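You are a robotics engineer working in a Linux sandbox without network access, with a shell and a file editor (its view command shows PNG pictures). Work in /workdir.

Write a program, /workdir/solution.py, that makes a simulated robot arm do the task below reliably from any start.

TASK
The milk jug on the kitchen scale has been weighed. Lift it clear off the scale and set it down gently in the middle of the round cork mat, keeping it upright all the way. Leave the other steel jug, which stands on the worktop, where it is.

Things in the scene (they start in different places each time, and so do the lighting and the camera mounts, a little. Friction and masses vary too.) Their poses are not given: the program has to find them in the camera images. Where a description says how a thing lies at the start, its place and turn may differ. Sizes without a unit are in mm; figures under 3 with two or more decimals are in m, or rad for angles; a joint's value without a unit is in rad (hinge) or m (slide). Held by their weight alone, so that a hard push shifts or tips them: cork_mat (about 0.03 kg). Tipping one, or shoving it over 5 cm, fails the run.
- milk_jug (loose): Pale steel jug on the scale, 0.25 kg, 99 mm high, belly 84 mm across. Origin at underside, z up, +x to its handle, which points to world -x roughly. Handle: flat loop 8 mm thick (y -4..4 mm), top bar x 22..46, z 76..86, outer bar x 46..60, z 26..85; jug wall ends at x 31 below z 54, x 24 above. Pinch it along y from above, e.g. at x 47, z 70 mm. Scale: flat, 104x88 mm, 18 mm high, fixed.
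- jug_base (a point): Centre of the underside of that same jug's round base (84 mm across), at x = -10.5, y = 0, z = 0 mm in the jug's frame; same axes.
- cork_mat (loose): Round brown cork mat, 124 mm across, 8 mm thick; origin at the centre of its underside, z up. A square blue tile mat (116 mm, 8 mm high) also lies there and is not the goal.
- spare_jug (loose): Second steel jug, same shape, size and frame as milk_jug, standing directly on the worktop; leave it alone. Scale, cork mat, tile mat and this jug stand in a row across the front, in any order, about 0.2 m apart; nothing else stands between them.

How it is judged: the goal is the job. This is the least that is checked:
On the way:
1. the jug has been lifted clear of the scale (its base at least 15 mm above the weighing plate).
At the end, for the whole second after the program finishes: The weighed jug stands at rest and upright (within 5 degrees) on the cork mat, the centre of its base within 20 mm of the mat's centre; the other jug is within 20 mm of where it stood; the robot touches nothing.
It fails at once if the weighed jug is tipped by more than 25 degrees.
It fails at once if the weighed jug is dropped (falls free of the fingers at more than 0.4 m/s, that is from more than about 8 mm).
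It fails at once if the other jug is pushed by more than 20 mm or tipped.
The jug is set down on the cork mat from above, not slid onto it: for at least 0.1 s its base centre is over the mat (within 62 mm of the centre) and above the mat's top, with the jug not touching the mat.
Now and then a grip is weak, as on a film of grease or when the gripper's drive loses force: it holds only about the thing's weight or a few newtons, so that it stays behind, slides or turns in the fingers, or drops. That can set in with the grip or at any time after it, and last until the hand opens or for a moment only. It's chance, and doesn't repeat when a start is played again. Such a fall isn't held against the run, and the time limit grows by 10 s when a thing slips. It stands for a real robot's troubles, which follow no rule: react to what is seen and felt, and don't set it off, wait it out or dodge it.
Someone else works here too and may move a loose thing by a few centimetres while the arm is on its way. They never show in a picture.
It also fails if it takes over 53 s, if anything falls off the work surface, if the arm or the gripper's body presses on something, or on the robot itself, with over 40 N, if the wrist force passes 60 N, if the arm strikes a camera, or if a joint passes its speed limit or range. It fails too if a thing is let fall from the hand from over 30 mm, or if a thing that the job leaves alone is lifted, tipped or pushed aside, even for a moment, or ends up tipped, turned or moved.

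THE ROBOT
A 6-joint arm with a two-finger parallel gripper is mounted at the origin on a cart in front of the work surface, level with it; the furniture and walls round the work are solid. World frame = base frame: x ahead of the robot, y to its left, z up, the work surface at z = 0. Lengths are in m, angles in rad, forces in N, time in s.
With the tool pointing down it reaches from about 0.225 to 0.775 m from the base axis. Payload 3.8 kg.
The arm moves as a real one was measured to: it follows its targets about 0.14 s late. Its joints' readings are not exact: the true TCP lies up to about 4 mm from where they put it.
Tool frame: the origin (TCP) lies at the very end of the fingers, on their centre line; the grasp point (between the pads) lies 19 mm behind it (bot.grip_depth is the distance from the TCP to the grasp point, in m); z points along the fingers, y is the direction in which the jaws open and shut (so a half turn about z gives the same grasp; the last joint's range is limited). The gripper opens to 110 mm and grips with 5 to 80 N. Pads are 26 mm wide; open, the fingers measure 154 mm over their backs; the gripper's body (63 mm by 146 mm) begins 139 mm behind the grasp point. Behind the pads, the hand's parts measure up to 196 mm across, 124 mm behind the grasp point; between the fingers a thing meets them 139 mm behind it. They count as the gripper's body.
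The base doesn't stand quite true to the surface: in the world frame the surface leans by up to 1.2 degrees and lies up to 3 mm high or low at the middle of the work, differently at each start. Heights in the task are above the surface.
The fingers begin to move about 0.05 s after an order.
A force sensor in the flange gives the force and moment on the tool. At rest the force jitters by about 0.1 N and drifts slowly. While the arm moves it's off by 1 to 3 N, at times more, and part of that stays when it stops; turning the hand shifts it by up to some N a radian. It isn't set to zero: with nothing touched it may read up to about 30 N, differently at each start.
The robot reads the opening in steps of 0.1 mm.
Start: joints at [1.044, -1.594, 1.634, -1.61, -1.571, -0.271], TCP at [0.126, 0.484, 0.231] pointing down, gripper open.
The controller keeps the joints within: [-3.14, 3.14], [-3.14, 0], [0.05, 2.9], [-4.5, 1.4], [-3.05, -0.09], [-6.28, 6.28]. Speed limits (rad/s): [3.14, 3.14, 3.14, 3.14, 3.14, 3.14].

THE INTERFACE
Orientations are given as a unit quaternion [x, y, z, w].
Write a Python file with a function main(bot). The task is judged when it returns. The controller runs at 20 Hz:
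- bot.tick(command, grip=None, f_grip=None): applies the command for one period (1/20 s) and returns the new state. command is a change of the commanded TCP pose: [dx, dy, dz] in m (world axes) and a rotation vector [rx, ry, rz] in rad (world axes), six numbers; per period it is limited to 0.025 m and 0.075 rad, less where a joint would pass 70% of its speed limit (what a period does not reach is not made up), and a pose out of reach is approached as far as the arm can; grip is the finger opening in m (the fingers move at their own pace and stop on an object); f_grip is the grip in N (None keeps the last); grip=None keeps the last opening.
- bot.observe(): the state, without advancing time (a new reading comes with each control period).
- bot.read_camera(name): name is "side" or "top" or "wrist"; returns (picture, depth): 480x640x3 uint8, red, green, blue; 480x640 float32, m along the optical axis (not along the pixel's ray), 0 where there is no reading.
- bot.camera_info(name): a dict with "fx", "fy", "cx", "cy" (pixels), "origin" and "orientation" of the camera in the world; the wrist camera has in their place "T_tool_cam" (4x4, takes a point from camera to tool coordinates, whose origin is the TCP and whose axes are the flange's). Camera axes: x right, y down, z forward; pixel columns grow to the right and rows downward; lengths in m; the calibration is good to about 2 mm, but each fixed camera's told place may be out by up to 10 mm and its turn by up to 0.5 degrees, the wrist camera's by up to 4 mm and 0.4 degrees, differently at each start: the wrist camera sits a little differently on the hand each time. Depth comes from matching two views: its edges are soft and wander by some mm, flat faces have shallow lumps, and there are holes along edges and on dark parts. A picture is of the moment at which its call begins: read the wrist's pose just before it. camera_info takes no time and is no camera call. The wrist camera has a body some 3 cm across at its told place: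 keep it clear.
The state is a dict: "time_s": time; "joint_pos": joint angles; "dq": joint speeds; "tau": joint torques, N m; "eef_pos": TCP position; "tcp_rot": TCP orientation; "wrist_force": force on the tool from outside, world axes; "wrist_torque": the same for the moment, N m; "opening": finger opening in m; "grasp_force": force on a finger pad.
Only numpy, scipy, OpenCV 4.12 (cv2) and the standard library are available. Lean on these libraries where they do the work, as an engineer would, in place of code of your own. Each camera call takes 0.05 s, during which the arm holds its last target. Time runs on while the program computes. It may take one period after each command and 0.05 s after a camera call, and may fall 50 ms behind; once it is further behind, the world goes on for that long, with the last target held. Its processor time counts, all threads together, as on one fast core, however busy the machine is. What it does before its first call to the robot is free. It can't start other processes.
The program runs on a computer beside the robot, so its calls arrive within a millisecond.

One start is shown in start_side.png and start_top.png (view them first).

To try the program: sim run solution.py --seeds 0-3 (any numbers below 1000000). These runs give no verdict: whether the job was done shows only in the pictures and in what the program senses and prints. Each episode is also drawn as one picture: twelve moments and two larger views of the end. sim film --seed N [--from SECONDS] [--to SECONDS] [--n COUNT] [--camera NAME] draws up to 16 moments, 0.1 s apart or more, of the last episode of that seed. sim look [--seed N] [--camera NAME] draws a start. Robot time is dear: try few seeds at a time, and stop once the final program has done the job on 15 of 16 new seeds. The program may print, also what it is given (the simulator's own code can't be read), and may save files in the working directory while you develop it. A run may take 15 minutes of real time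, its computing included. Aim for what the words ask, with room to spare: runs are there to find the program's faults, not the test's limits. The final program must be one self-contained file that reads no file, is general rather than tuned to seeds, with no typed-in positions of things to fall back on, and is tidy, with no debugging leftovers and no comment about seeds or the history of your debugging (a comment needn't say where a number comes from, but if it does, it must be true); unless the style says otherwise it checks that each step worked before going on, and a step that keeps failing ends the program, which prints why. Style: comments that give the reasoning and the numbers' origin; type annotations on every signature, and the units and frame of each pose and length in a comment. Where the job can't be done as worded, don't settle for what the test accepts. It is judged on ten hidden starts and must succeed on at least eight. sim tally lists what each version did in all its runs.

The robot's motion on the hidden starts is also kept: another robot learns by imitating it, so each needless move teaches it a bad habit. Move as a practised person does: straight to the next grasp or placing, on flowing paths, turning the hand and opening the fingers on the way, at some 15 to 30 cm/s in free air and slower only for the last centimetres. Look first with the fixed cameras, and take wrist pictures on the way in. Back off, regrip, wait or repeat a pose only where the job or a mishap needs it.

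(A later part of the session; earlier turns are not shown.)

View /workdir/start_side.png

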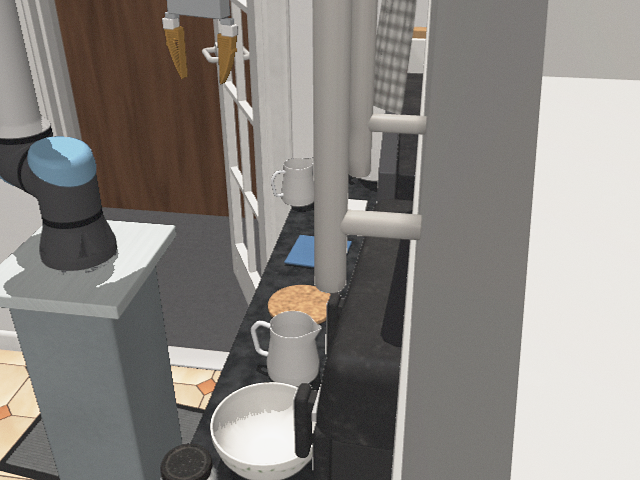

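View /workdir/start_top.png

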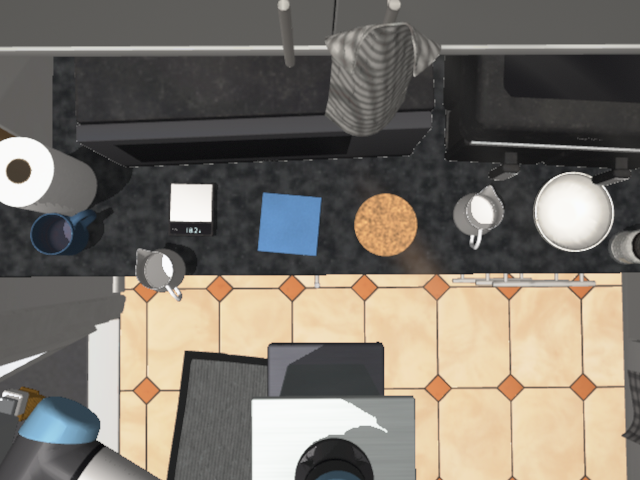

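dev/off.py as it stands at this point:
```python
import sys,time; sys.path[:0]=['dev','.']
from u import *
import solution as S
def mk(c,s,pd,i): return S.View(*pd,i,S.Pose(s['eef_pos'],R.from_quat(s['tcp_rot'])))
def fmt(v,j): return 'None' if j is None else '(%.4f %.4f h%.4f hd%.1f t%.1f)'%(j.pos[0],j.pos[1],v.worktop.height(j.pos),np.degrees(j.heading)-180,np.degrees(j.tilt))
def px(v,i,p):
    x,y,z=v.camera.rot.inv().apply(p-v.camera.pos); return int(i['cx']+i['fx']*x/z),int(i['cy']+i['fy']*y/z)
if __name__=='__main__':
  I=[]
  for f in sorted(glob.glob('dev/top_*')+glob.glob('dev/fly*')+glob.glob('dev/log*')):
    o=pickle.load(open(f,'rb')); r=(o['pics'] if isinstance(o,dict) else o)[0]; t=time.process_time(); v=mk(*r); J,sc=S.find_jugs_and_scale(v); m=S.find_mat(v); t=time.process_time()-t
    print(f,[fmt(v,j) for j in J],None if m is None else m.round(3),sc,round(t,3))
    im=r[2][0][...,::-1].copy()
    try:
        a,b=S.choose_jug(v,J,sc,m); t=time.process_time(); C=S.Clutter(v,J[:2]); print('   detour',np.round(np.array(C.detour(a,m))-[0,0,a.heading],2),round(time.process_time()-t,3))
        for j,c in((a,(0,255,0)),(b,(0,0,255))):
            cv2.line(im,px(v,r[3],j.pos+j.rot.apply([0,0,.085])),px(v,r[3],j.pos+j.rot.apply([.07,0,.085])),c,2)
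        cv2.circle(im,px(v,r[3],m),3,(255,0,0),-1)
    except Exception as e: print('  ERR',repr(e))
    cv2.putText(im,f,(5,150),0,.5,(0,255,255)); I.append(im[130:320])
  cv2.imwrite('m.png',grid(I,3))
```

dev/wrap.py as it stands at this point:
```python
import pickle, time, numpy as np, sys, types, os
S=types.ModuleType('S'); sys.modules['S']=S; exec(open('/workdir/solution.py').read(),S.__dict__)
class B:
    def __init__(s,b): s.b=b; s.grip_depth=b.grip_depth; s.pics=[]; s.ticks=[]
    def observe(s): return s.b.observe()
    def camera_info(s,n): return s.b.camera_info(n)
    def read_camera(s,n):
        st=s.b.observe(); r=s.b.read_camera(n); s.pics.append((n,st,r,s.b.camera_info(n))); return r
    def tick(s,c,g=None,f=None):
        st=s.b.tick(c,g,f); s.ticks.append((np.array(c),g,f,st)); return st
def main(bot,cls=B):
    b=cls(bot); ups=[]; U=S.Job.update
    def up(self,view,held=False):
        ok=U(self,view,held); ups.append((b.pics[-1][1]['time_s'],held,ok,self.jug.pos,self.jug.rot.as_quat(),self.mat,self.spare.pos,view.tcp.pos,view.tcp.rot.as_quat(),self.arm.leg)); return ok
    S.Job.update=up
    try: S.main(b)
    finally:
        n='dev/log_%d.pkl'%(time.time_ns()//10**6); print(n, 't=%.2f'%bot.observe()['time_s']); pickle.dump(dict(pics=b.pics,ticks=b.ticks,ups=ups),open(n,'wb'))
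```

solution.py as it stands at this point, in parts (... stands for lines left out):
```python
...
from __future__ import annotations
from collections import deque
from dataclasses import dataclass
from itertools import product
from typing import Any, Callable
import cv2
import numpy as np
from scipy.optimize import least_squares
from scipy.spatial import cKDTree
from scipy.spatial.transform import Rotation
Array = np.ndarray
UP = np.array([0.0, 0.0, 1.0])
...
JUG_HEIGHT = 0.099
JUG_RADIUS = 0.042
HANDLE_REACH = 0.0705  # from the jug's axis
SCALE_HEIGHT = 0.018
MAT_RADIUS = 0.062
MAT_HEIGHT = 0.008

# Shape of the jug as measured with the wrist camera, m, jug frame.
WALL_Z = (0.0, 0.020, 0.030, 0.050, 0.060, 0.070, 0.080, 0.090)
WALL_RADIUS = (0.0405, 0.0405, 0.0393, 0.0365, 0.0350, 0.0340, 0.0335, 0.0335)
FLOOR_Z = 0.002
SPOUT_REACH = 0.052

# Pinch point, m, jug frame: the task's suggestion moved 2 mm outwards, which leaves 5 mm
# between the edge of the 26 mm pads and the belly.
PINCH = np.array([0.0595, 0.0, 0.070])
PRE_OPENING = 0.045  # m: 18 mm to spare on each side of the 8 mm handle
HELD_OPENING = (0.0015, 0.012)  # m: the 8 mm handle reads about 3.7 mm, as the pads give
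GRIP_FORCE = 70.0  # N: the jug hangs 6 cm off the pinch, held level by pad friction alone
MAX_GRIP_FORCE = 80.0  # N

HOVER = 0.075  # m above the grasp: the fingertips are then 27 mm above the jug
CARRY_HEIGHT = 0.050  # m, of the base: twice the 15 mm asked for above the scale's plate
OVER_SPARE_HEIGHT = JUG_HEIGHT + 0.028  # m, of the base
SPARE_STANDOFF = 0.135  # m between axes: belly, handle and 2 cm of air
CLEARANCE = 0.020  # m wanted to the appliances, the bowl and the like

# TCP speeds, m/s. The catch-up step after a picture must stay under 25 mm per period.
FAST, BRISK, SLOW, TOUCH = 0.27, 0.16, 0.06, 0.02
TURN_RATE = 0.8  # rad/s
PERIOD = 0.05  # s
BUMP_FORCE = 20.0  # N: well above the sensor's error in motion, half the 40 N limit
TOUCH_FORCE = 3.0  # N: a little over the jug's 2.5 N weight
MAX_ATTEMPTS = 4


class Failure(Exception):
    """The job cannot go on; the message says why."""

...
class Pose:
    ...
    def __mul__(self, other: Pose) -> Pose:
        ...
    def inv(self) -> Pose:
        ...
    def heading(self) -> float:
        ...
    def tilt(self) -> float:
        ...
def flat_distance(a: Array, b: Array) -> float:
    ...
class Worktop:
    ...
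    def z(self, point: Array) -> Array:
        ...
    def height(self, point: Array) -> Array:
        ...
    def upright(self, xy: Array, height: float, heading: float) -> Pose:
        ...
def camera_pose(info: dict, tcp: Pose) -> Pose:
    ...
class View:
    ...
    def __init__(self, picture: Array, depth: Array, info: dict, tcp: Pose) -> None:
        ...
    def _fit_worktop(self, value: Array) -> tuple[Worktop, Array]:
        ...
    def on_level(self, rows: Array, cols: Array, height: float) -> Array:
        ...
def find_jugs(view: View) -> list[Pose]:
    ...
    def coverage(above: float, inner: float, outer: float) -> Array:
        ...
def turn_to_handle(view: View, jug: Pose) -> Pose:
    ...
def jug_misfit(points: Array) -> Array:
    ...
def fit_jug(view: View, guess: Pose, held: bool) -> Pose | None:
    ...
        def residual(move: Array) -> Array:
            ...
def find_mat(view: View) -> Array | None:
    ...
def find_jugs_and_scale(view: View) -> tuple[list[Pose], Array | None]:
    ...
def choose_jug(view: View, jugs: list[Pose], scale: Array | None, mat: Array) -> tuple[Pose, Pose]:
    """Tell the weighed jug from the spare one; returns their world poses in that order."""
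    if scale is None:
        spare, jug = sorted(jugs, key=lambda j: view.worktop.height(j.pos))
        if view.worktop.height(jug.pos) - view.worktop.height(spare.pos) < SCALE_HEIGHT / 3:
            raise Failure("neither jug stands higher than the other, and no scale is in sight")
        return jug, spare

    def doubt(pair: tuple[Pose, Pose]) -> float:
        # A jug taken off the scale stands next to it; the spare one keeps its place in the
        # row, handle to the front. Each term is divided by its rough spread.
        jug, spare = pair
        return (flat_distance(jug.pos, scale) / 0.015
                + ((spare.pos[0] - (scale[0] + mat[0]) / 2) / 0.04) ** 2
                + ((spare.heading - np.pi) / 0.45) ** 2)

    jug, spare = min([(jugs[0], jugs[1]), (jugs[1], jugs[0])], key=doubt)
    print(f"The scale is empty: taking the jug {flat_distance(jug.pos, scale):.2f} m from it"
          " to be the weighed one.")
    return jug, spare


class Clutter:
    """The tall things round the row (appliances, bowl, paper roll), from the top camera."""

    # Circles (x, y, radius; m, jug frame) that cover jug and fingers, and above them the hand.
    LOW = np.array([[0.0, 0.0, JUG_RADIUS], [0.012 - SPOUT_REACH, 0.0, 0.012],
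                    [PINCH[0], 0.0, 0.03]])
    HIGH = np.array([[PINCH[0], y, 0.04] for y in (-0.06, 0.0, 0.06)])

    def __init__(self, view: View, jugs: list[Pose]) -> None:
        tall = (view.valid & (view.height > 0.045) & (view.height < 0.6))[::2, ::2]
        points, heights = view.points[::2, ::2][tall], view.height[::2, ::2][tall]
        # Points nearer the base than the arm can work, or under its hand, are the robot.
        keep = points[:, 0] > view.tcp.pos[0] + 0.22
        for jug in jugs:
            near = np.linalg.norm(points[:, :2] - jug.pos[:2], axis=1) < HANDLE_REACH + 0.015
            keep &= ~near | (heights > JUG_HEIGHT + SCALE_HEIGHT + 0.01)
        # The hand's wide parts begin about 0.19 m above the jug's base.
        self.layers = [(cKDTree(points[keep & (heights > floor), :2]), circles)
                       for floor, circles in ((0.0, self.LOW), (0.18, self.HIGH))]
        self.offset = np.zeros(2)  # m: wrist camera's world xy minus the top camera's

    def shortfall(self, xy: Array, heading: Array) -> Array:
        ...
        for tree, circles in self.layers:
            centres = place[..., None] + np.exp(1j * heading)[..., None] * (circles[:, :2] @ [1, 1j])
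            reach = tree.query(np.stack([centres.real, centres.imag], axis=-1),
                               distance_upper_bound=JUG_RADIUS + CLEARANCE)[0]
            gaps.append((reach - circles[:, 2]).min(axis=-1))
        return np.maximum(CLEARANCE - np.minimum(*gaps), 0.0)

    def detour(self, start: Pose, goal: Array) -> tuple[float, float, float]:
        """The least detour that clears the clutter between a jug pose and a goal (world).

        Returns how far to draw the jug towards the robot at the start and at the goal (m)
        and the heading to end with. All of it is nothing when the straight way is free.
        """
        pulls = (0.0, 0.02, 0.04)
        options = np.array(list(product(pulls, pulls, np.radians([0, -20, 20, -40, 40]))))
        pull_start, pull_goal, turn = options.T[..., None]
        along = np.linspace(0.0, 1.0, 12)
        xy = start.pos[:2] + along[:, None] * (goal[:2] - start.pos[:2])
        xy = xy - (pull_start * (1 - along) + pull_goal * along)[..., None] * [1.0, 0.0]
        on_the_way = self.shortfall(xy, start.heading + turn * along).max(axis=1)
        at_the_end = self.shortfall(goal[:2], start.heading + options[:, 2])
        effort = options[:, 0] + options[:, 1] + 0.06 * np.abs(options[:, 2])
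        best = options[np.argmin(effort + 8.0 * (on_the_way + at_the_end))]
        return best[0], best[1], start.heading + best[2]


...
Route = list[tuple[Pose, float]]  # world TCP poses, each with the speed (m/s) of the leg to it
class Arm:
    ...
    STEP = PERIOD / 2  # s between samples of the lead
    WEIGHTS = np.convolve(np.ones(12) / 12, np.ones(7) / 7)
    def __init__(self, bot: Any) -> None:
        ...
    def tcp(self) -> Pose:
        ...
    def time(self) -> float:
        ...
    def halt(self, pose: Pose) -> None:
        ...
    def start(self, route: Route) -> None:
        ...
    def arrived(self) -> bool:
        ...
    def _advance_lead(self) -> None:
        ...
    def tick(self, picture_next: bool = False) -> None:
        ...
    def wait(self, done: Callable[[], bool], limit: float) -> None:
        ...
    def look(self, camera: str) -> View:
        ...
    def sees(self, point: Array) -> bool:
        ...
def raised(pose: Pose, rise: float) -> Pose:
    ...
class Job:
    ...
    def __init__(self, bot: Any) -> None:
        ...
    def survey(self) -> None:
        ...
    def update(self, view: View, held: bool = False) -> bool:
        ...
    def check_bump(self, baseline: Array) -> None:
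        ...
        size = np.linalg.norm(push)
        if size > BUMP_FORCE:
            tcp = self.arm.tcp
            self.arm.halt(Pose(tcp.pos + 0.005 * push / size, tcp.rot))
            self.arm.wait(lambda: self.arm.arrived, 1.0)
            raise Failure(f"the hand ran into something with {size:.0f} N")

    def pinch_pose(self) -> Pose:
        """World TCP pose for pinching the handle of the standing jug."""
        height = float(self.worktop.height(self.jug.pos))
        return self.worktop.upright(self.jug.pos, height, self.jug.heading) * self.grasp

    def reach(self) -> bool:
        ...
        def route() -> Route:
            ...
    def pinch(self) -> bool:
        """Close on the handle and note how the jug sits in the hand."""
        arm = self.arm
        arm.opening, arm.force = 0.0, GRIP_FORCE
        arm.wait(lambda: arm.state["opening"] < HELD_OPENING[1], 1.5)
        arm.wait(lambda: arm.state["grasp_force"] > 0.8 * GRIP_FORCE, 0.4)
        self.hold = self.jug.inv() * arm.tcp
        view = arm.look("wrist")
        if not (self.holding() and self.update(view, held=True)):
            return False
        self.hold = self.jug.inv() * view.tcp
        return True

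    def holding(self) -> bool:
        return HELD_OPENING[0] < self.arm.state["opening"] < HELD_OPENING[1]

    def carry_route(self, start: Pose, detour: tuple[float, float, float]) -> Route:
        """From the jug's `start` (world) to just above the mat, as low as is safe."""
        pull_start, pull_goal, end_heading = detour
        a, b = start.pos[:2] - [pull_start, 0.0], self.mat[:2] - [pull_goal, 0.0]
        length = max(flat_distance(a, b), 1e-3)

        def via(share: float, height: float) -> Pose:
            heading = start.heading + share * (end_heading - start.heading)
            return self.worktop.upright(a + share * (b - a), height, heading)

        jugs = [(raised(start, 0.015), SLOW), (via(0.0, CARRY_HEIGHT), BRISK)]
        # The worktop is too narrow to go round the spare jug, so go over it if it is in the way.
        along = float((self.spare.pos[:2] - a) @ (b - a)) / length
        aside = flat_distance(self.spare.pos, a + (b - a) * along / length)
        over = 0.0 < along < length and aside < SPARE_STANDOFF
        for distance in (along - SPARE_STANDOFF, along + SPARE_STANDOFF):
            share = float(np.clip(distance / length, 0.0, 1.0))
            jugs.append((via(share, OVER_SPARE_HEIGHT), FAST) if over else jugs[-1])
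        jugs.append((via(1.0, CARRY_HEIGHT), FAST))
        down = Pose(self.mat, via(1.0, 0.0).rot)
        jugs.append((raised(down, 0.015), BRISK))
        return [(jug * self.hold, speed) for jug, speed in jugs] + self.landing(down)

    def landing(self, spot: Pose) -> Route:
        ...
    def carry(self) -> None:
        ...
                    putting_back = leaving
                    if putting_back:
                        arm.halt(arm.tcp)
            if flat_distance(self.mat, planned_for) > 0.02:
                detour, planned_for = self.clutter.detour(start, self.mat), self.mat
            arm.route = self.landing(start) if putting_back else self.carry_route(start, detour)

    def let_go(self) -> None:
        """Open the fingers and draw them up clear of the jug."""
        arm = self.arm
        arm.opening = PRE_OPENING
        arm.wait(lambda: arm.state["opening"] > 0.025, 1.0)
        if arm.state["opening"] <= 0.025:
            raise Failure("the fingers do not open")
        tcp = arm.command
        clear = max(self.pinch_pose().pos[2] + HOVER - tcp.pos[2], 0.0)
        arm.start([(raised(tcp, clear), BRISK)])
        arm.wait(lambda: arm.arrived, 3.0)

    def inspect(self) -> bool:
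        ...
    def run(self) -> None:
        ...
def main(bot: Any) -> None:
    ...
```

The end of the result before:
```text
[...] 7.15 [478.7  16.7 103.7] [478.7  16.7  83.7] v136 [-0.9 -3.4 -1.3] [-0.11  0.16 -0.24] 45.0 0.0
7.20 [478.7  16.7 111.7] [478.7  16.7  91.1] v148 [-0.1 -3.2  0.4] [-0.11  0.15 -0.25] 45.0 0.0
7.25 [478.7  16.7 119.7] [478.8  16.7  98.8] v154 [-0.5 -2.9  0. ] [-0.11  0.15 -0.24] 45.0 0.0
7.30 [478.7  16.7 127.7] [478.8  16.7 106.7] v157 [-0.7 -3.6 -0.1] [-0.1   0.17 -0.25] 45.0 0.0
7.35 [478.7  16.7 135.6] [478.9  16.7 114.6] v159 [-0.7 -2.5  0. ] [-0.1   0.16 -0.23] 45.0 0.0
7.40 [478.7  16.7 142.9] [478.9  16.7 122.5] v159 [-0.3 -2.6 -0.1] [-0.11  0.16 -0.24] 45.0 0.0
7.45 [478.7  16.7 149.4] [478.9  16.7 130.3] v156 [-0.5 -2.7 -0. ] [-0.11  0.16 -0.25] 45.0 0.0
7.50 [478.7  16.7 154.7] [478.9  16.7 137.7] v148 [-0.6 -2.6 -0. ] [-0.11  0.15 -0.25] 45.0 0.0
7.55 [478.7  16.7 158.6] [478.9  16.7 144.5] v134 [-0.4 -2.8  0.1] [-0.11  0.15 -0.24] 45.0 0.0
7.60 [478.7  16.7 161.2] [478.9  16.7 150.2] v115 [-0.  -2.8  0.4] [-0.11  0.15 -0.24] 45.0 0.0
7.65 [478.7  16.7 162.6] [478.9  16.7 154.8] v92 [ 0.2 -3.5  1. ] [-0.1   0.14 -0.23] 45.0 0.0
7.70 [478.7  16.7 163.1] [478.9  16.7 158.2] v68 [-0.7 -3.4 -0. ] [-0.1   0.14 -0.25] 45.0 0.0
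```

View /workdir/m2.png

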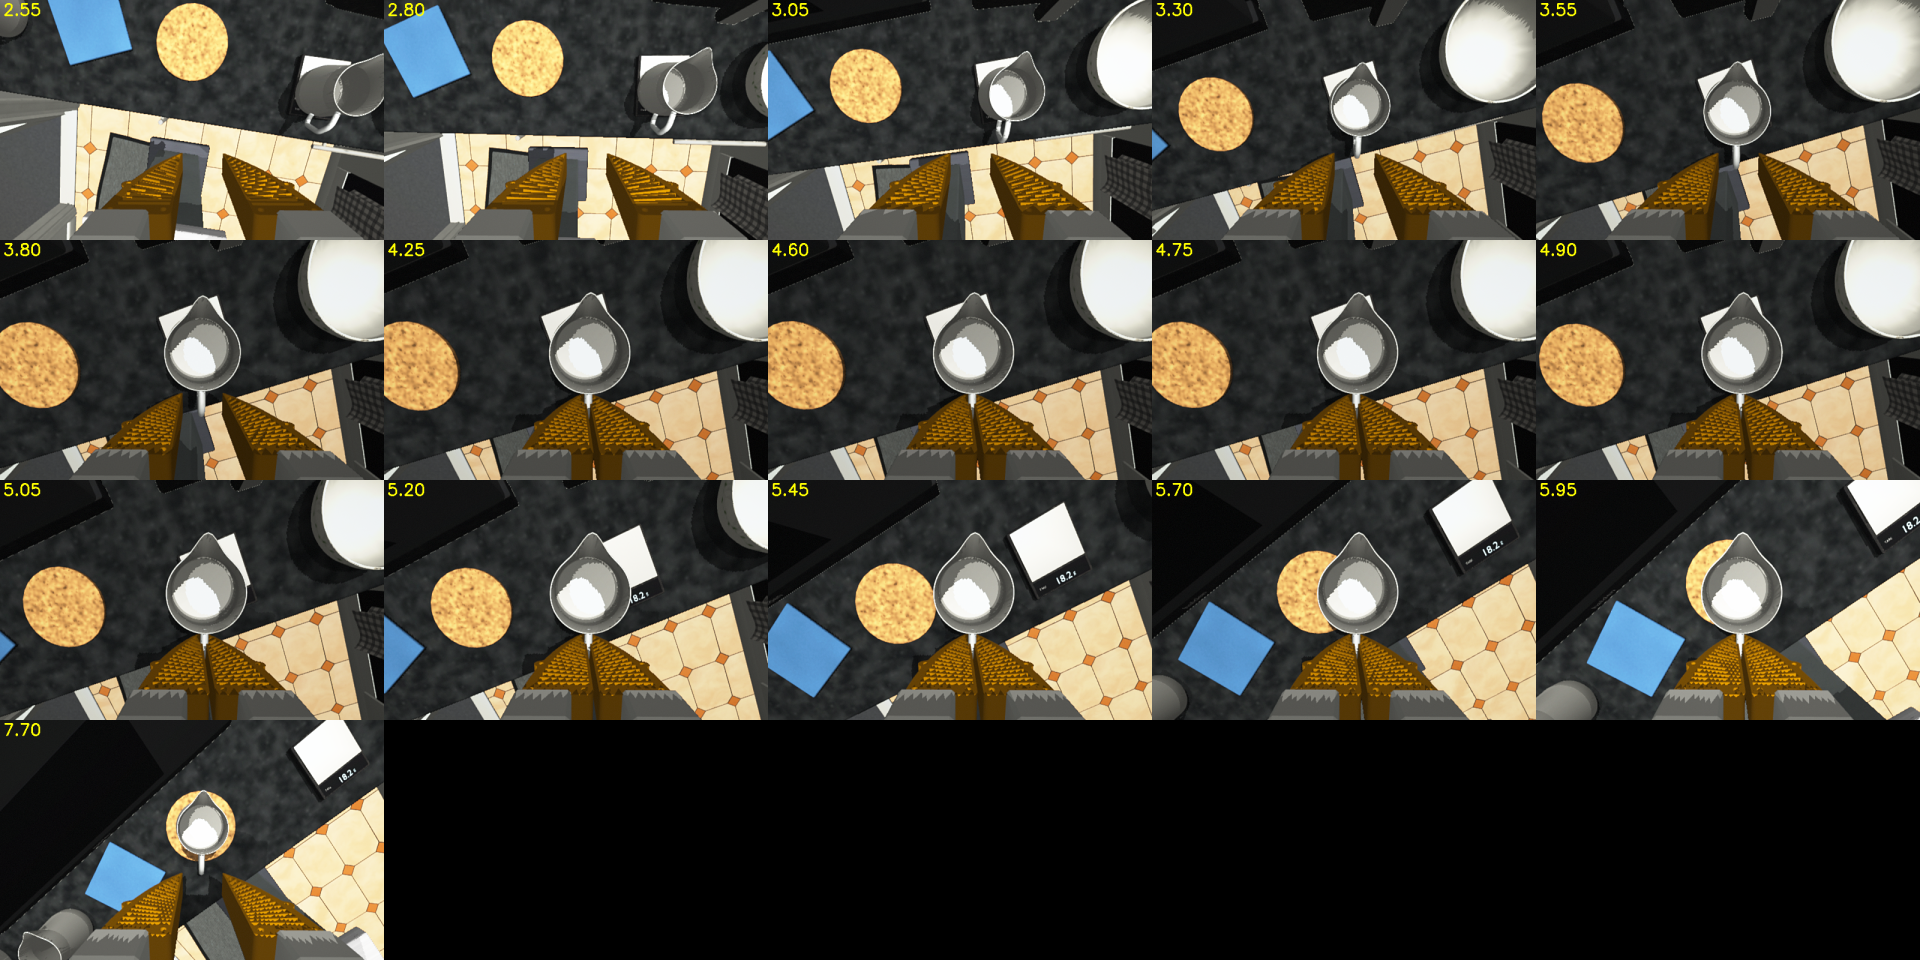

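```bash
cd /workdir; python3 -c "
import sys; sys.path[:0]=['dev']
from off import *
for f in sorted(glob.glob('dev/fly*'))+sorted(glob.glob('dev/log*'))[-1:]:
  o=pickle.load(open(f,'rb')); P=o['pics'] if isinstance(o,dict) else o
  v=mk(*P[0]); J,sc=S.find_jugs_and_scale(v); C=S.Clutter(v,J); T=C.layers[0][0].data; m=S.find_mat(v)
  W=[]
  for r in P[1:]:
    if r[0]=='wrist' and r[1]['eef_pos'][0]>.35:
      w=mk(*r); W.append(w.points[w.valid&(w.height>.045)&(w.height<.2)&~w.grey&~w.brown&(w.points[...,0]>.56)]); mm=S.find_mat(w); mw=mm if mm is not None else mw
  W=np.vstack(W); print(f,'mat off',(mw-m).round(3),[j.pos.round(3) for j in J])
  for y in np.arange(-.36,.3,.04):
    a=T[(abs(T[:,1]-y)<.02)&(T[:,0]>.54),0]; b=W[abs(W[:,1]-y)<.02,0]
    if len(a) and len(b)>50: print('  %.2f top min %.3f p5 %.3f wrist %.3f'%(y,a.min(),np.sort(a)[4],np.percentile(b,5)))
"
```

```text
dev/fly_1799223143719267585.pkl mat off [-0.013  0.004 -0.   ] [array([ 0.533, -0.008,  0.   ]), array([0.521, 0.12 , 0.003])]
  -0.32 top min 0.574 p5 0.575 wrist 0.575
  -0.28 top min 0.575 p5 0.576 wrist 0.564
  -0.24 top min 0.608 p5 0.609 wrist 0.602
  -0.20 top min 0.617 p5 0.618 wrist 0.607
  -0.16 top min 0.628 p5 0.629 wrist 0.612
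  -0.12 top min 0.623 p5 0.624 wrist 0.611
  -0.08 top min 0.607 p5 0.609 wrist 0.610
  -0.04 top min 0.599 p5 0.599 wrist 0.609
  -0.00 top min 0.605 p5 0.606 wrist 0.608
  0.04 top min 0.615 p5 0.616 wrist 0.606
  0.08 top min 0.616 p5 0.617 wrist 0.606
  0.12 top min 0.615 p5 0.615 wrist 0.605
  0.16 top min 0.610 p5 0.611 wrist 0.604
  0.20 top min 0.612 p5 0.613 wrist 0.603
  0.24 top min 0.608 p5 0.609 wrist 0.602
  0.28 top min 0.606 p5 0.607 wrist 0.601
dev/fly_1799223558612509075.pkl mat off [ 0.014 -0.007 -0.003] [array([0.517, 0.368, 0.034]), array([ 0.5  , -0.075,  0.008])]
  -0.36 top min 0.587 p5 0.590 wrist 0.602
  -0.32 top min 0.554 p5 0.556 wrist 0.568
  -0.28 top min 0.552 p5 0.554 wrist 0.569
  -0.24 top min 0.589 p5 0.590 wrist 0.610
  -0.16 top min 0.607 p5 0.611 wrist 0.621
  -0.12 top min 0.604 p5 0.605 wrist 0.620
  -0.08 top min 0.589 p5 0.596 wrist 0.619
  -0.04 top min 0.582 p5 0.582 wrist 0.618
  -0.00 top min 0.588 p5 0.589 wrist 0.618
  0.04 top min 0.599 p5 0.600 wrist 0.616
  0.08 top min 0.601 p5 0.601 wrist 0.615
  0.12 top min 0.595 p5 0.595 wrist 0.614
dev/log_1799223920301.pkl mat off [-0.012  0.014 -0.008] [array([ 0.497, -0.249,  0.025]), array([0.536, 0.305, 0.009])]
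  -0.32 top min 0.569 p5 0.569 wrist 0.566
  -0.28 top min 0.571 p5 0.573 wrist 0.567
  -0.24 top min 0.612 p5 0.613 wrist 0.609
  -0.16 top min 0.625 p5 0.626 wrist 0.619
  -0.12 top min 0.619 p5 0.620 wrist 0.617
  -0.08 top min 0.604 p5 0.605 wrist 0.614
  -0.04 top min 0.592 p5 0.593 wrist 0.611
  -0.00 top min 0.596 p5 0.598 wrist 0.610
  0.04 top min 0.615 p5 0.616 wrist 0.609
  0.08 top min 0.610 p5 0.611 wrist 0.608
  0.12 top min 0.607 p5 0.608 wrist 0.606
  0.16 top min 0.612 p5 0.613 wrist 0.605
  0.20 top min 0.609 p5 0.611 wrist 0.604
  0.24 top min 0.609 p5 0.609 wrist 0.604
  0.28 top min 0.607 p5 0.609 wrist 0.604
```

```bash
cd /workdir; python3 - <<'E'
s=open('solution.py').read()
def rep(a,b):
    global s
    assert s.count(a)==1,(a,s.count(a)); s=s.replace(a,b)
rep('''# Pinch point, m, jug frame: the task's suggestion moved 2 mm outwards, which leaves 5 mm
# between the edge of the 26 mm pads and the belly.
PINCH = np.array([0.0595, 0.0, 0.070])''','''PINCH = np.array([0.0575, 0.0, 0.070])  # m, jug frame: the point that the task suggests''')
rep("FAST, BRISK, SLOW, TOUCH = 0.27, 0.16, 0.06, 0.02","FAST, BRISK, SLOW, TOUCH = 0.27, 0.16, 0.06, 0.009")
rep("# TCP speeds, m/s. The catch-up step after a picture must stay under 25 mm per period.","# TCP speeds, m/s. Contact builds about 10 N per mm, hence the very slow last millimetres.")
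rep("TOUCH_FORCE = 3.0  # N: a little over the jug's 2.5 N weight","TOUCH_FORCE = 2.5  # N: the jug's weight\nSLIP_TURN, SLIP_SHIFT = np.radians(4), 0.005  # rad, m: about three times the fit's scatter")
rep('''    HIGH = np.array([[PINCH[0], y, 0.04] for y in (-0.06, 0.0, 0.06)])''','''    HIGH = np.array([[PINCH[0], y, 0.035] for y in (-0.065, 0.0, 0.065)] + [[-0.018, 0.0, 0.025]])''')
rep("that cover jug and fingers, and above them the hand.","that cover jug and fingers, and hand and camera.")
rep('''        # The hand's wide parts begin about 0.19 m above the jug's base.
        self.layers = [(cKDTree(points[keep & (heights > floor), :2]), circles)
                       for floor, circles in ((0.0, self.LOW), (0.18, self.HIGH))]''','''        # The jug passes under what hangs from the cupboards, the hand over what is low.
        self.layers = [(cKDTree(points[keep & (heights < 0.33), :2]), self.LOW),
                       (cKDTree(points[keep & (heights > 0.18), :2]), self.HIGH)]''')
rep("CLEARANCE = 0.020","CLEARANCE = 0.015")
rep('''        height = float(self.worktop.height(self.jug.pos))
        return self.worktop.upright(self.jug.pos, height, self.jug.heading) * self.grasp
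''','''        return self.standing() * self.grasp
''')
rep('''    def pinch_pose(self)''','''    def standing(self) -> Pose:
        """World pose of the free jug: square to the worktop, unless it clearly leans."""
        if self.jug.tilt > np.radians(4):
            return self.jug
        return self.worktop.upright(self.jug.pos, self.worktop.height(self.jug.pos), self.jug.heading)

    def pinch_pose(self)''')
rep('''        self.hold = self.jug.inv() * arm.tcp
        view = arm.look("wrist")
        if not (self.holding() and self.update(view, held=True)):
            return False
        self.hold = self.jug.inv() * view.tcp
        return True
''','''        self.hold = self.standing().inv() * arm.tcp
        view = arm.look("wrist")
        if not (self.holding() and self.update(view, held=True)):
            return False
        self.hold = self.standing().inv() * view.tcp
        return True
''')
a=s.index('    def carry_route'); b=s.index('    def let_go')
s=s[:a]+'''    def carry_route(self, start: Pose, goal: Array, detour: Detour) -> Route:
        """Take the held jug from `start` (world pose) to stand on `goal` (world point, m).

        It stays as low as is safe, and over the worktop, so that a fall would be short.
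        """
        pull_start, pull_goal, end_heading = detour
        a, b = start.pos[:2] - [pull_start, 0.0], goal[:2] - [pull_goal, 0.0]
        length = max(flat_distance(a, b), 1e-3)

        def via(distance: float, height: float) -> Pose:
            share = float(np.clip(distance / length, 0.0, 1.0))
            heading = start.heading + share * (end_heading - start.heading)
            return self.worktop.upright(a + share * (b - a), height, heading)

        # The worktop is too narrow to go round the spare jug, so go over it if it is in the way.
        along = float((self.spare.pos[:2] - a) @ (b - a)) / length
        aside = flat_distance(self.spare.pos, a + (b - a) * along / length)
        if 0.0 < along < length and aside < SPARE_STANDOFF:
            middle = [via(along + side * SPARE_STANDOFF, OVER_SPARE_HEIGHT) for side in (-1, 1)]
        else:
            middle = [via(0.0, CARRY_HEIGHT), via(length, CARRY_HEIGHT)]
        down = Pose(goal, via(length, 0.0).rot)
        # The last leg aims below the goal: it is ended by touch.
        jugs = [(raised(start, 0.015), SLOW), (via(0.0, CARRY_HEIGHT), BRISK),
                (middle[0], FAST), (middle[1], FAST), (via(length, CARRY_HEIGHT), FAST),
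                (raised(down, 0.012), BRISK), (raised(down, 0.003), SLOW),
                (raised(down, -0.006), TOUCH)]
        return [(jug * self.hold, speed) for jug, speed in jugs]

    def slipped(self, view: View) -> bool:
        """Measure the held jug; if it has moved in the fingers, take that as the new hold."""
        if not self.update(view, held=True):
            return False
        hold = self.jug.inv() * view.tcp
        slip = self.hold * hold.inv()
        if slip.tilt < SLIP_TURN and np.linalg.norm(slip.pos) < SLIP_SHIFT:
            return False
        print(f"The jug slips in the fingers, by {np.degrees(slip.tilt):.0f} deg"
              f" and {1000 * np.linalg.norm(slip.pos):.0f} mm.")
        self.hold = hold
        return True

    def carry(self) -> None:
        """Lift the jug, carry it to the mat and set it down.

        Routes are laid for the jug, so after a slip the hand tilts to bring it upright again.
        A jug that slips before it has left its place is put back there, to be gripped anew.
        """
        arm = self.arm
        start, goal, putting_back = self.standing(), self.mat, False
        detour, planned_for = self.clutter.detour(start, goal), goal
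        arm.start(self.carry_route(start, goal, detour))
        baseline, next_picture = arm.state["wrist_force"], arm.time + 0.3
        support: deque[float] = deque(maxlen=9)  # N: upward wrist force in the last periods
        while not arm.arrived:
            base = (arm.tcp * self.hold.inv()).pos
            landing = arm.leg >= len(arm.route) - 1
            gap = base[2] - goal[2]
            picture = arm.time >= next_picture and not (landing and gap < 0.006)
            arm.tick(picture)
            self.check_bump(baseline)
            if not self.holding():
                print("The jug has slid out of the fingers.")
                arm.halt(arm.command)
                return
            support.append(arm.state["wrist_force"][2])
            # Higher up than the camera's error allows, only a firm push counts as touching.
            if landing and support[-1] - np.median(support) > TOUCH_FORCE * (1 if gap < 0.004 else 3):
                break
            if not picture:
                continue
            # A weak grip shows first as the jug comes off its support: look often then.
            leaving = flat_distance(base, start.pos) < 0.015
            next_picture = arm.time + (0.1 if leaving else 0.2)
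            if self.slipped(arm.look("wrist")):
                arm.force = MAX_GRIP_FORCE
                if leaving and not putting_back and base[2] - start.pos[2] < 0.04:
                    putting_back, goal, detour = True, start.pos, (0.0, 0.0, start.heading)
                    arm.halt(arm.tcp)
            if putting_back:
                arm.route = self.carry_route(start, goal, detour)[-2:]
                continue
            goal = self.mat
            if flat_distance(goal, planned_for) > 0.02:
                detour, planned_for = self.clutter.detour(start, goal), goal
            arm.route = self.carry_route(start, goal, detour)
        arm.halt(arm.tcp)
        self.jug = arm.tcp * self.hold.inv()

'''+s[b:]
rep("def detour(self, start: Pose, goal: Array) -> tuple[float, float, float]:","def detour(self, start: Pose, goal: Array) -> Detour:")
rep('''class Clutter:''','''# How far to draw the jug towards the robot at the start and at the goal (m), and the
# heading to end with (rad).
Detour = tuple[float, float, float]


class Clutter:''')
rep('''between a jug pose and a goal (world).

        Returns how far to draw the jug towards the robot at the start and at the goal (m)
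        and the heading to end with. All of it is nothing when the straight way is free.
        """''','''between a jug pose and a goal (world)."""''')
open('solution.py','w').write(s)
E
cat > dev/last.py <<'E'
import sys; sys.path[:0]=['dev']
from off import *
n=int(sys.argv[1]); I=[]
for f in sorted(glob.glob('dev/log*'))[-n:]:
    o=pickle.load(open(f,'rb')); im=o['pics'][-1][2][0][20:330,120:520,::-1].copy(); cv2.putText(im,f[-10:-4],(5,25),0,.8,(0,255,255),2)
    P=np.array([t[3]['eef_pos'] for t in o['ticks']]); pl=np.zeros((200,400,3),np.uint8)
    cv2.polylines(pl,[np.c_[200-P[:,1]*400,190-P[:,2]*400].astype(np.int32)],0,(0,255,0)); cv2.polylines(pl,[np.c_[200-P[:,1]*400,230-P[:,0]*400].astype(np.int32)],0,(0,150,255))
    I.append(np.vstack([im,pl]))
    H=[u for u in o['ups'] if u[1]]; hd=[np.degrees(S.Pose(0,R.from_quat(u[8])).heading)-180 for u in H]
    print(f,'failed fits',[(u[0],u[1]) for u in o['ups'] if not u[2]],'max held tilt %.1f'%max([np.degrees(S.Pose(0,R.from_quat(u[4])).tilt) for u in H]+[0]),'heading',np.round(hd[:1]+hd[-1:]),'n',len(o['ups']))
cv2.imwrite('m.png',grid(I,4))
E
for s in 0 17 23 85 7 89; do sim run dev/wrap.py --seeds $s | grep -v -e '^1 run' -e printed; done; python3 dev/last.py 6
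```

View /workdir/m.png

```text
seed 0: ran (8.31 s, 0.41 s of it while the program computed)
  peaks (forces smoothed over 0.04 s; joint_speed as a share of its limit): {'wrist_N': 5.02, 'joint_speed': 0.27}
    The jug stands 0 mm from the mat's centre, tilted 1.5 deg.
    Done.
    dev/log_1799224032446.pkl t=6.93
seed 0 drawn, picture: /workdir/pics/film_18_0.png
seed 17: stopped at 12.70 s: the program stopped with an error, or used up its computing time (12.7 s, 0.2 s of it while the program computed)
  peaks (forces smoothed over 0.04 s; joint_speed as a share of its limit): {'wrist_N': 3.62, 'joint_speed': 0.19}
    Traceback (most recent call last):
      File "/workdir/dev/wrap.py", line 18, in main
        n='dev/log_%d.pkl'%(time.time_ns()//10**6); print(n, 't=%.2f'%bot.observe()['time_s']); pickle.dump(dict(pics=b.pics,ticks=b.ticks,ups=ups),open(n,'wb'))
                                                                                                ~~~~~~~~~~~^^^^^^^^^^^^^^^^^^^^^^^^^^^^^^^^^^^^^^^^^^^^^^^^^^^^^^
    OSError: [Errno 27] File too large
    The jug has slid out of the fingers.
    The jug stands 634 mm from the mat's centre, tilted 1.0 deg.
    The fingers did not close on the handle.
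    The jug stands 634 mm from the mat's centre, tilted 1.6 deg.
    The fingers did not close on the handle.
    The jug stands 635 mm from the mat's centre, tilted 1.3 deg.
    The jug has slid out of the fingers.
    The jug stands 624 mm from the mat's centre, tilted 1.5 deg.
    Stopped: the jug is not on the mat after 4 attempts.
    dev/log_1799224090981.pkl t=12.70
seed 17 drawn, picture: /workdir/pics/film_19_17.png
seed 23: ran (8.07 s, 0.17 s of it while the program computed)
  peaks (forces smoothed over 0.04 s; joint_speed as a share of its limit): {'wrist_N': 5.36, 'joint_speed': 0.29}
    The jug has slid out of the fingers.
    Stopped: the jug is not to be seen standing below the hand.
    dev/log_1799224121077.pkl t=6.77
seed 23 drawn, picture: /workdir/pics/film_20_23.png
seed 85: ran (7.73 s, 0.13 s of it while the program computed)
  peaks (forces smoothed over 0.04 s; joint_speed as a share of its limit): {'wrist_N': 6.45, 'joint_speed': 0.24}
    The scale is empty: taking the jug 0.13 m from it to be the weighed one.
    The jug stands 3 mm from the mat's centre, tilted 1.0 deg.
    Done.
    dev/log_1799224158999.pkl t=6.35
seed 85 drawn, picture: /workdir/pics/film_21_85.png
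seed 7: ran (8.66 s, 0.06 s of it while the program computed)
  peaks (forces smoothed over 0.04 s; joint_speed as a share of its limit): {'wrist_N': 3.78, 'joint_speed': 0.26}
    The jug stands 0 mm from the mat's centre, tilted 1.4 deg.
    Done.
    dev/log_1799224184896.pkl t=7.30
seed 7 drawn, picture: /workdir/pics/film_22_7.png
seed 89: ran (9.65 s, 0.2 s of it while the program computed)
  peaks (forces smoothed over 0.04 s; joint_speed as a share of its limit): {'wrist_N': 5.04, 'joint_speed': 0.31}; upsets: ['cork_mat was moved 17 mm at 2.5 s']
    The jug stands 1 mm from the mat's centre, tilted 1.2 deg.
    Done.
    dev/log_1799224214806.pkl t=8.30
seed 89 drawn, picture: /workdir/pics/film_23_89.png
dev/log_1799224032446.pkl failed fits [] max held tilt 2.2 heading [-16. -16.] n 16
Traceback (most recent call last):
  File "/workdir/dev/last.py", line 5, in <module>
    o=pickle.load(open(f,'rb')); im=o['pics'][-1][2][0][20:330,120:520,::-1].copy(); cv2.putText(im,f[-10:-4],(5,25),0,.8,(0,255,255),2)
_pickle.UnpicklingError: pickle data was truncated
```

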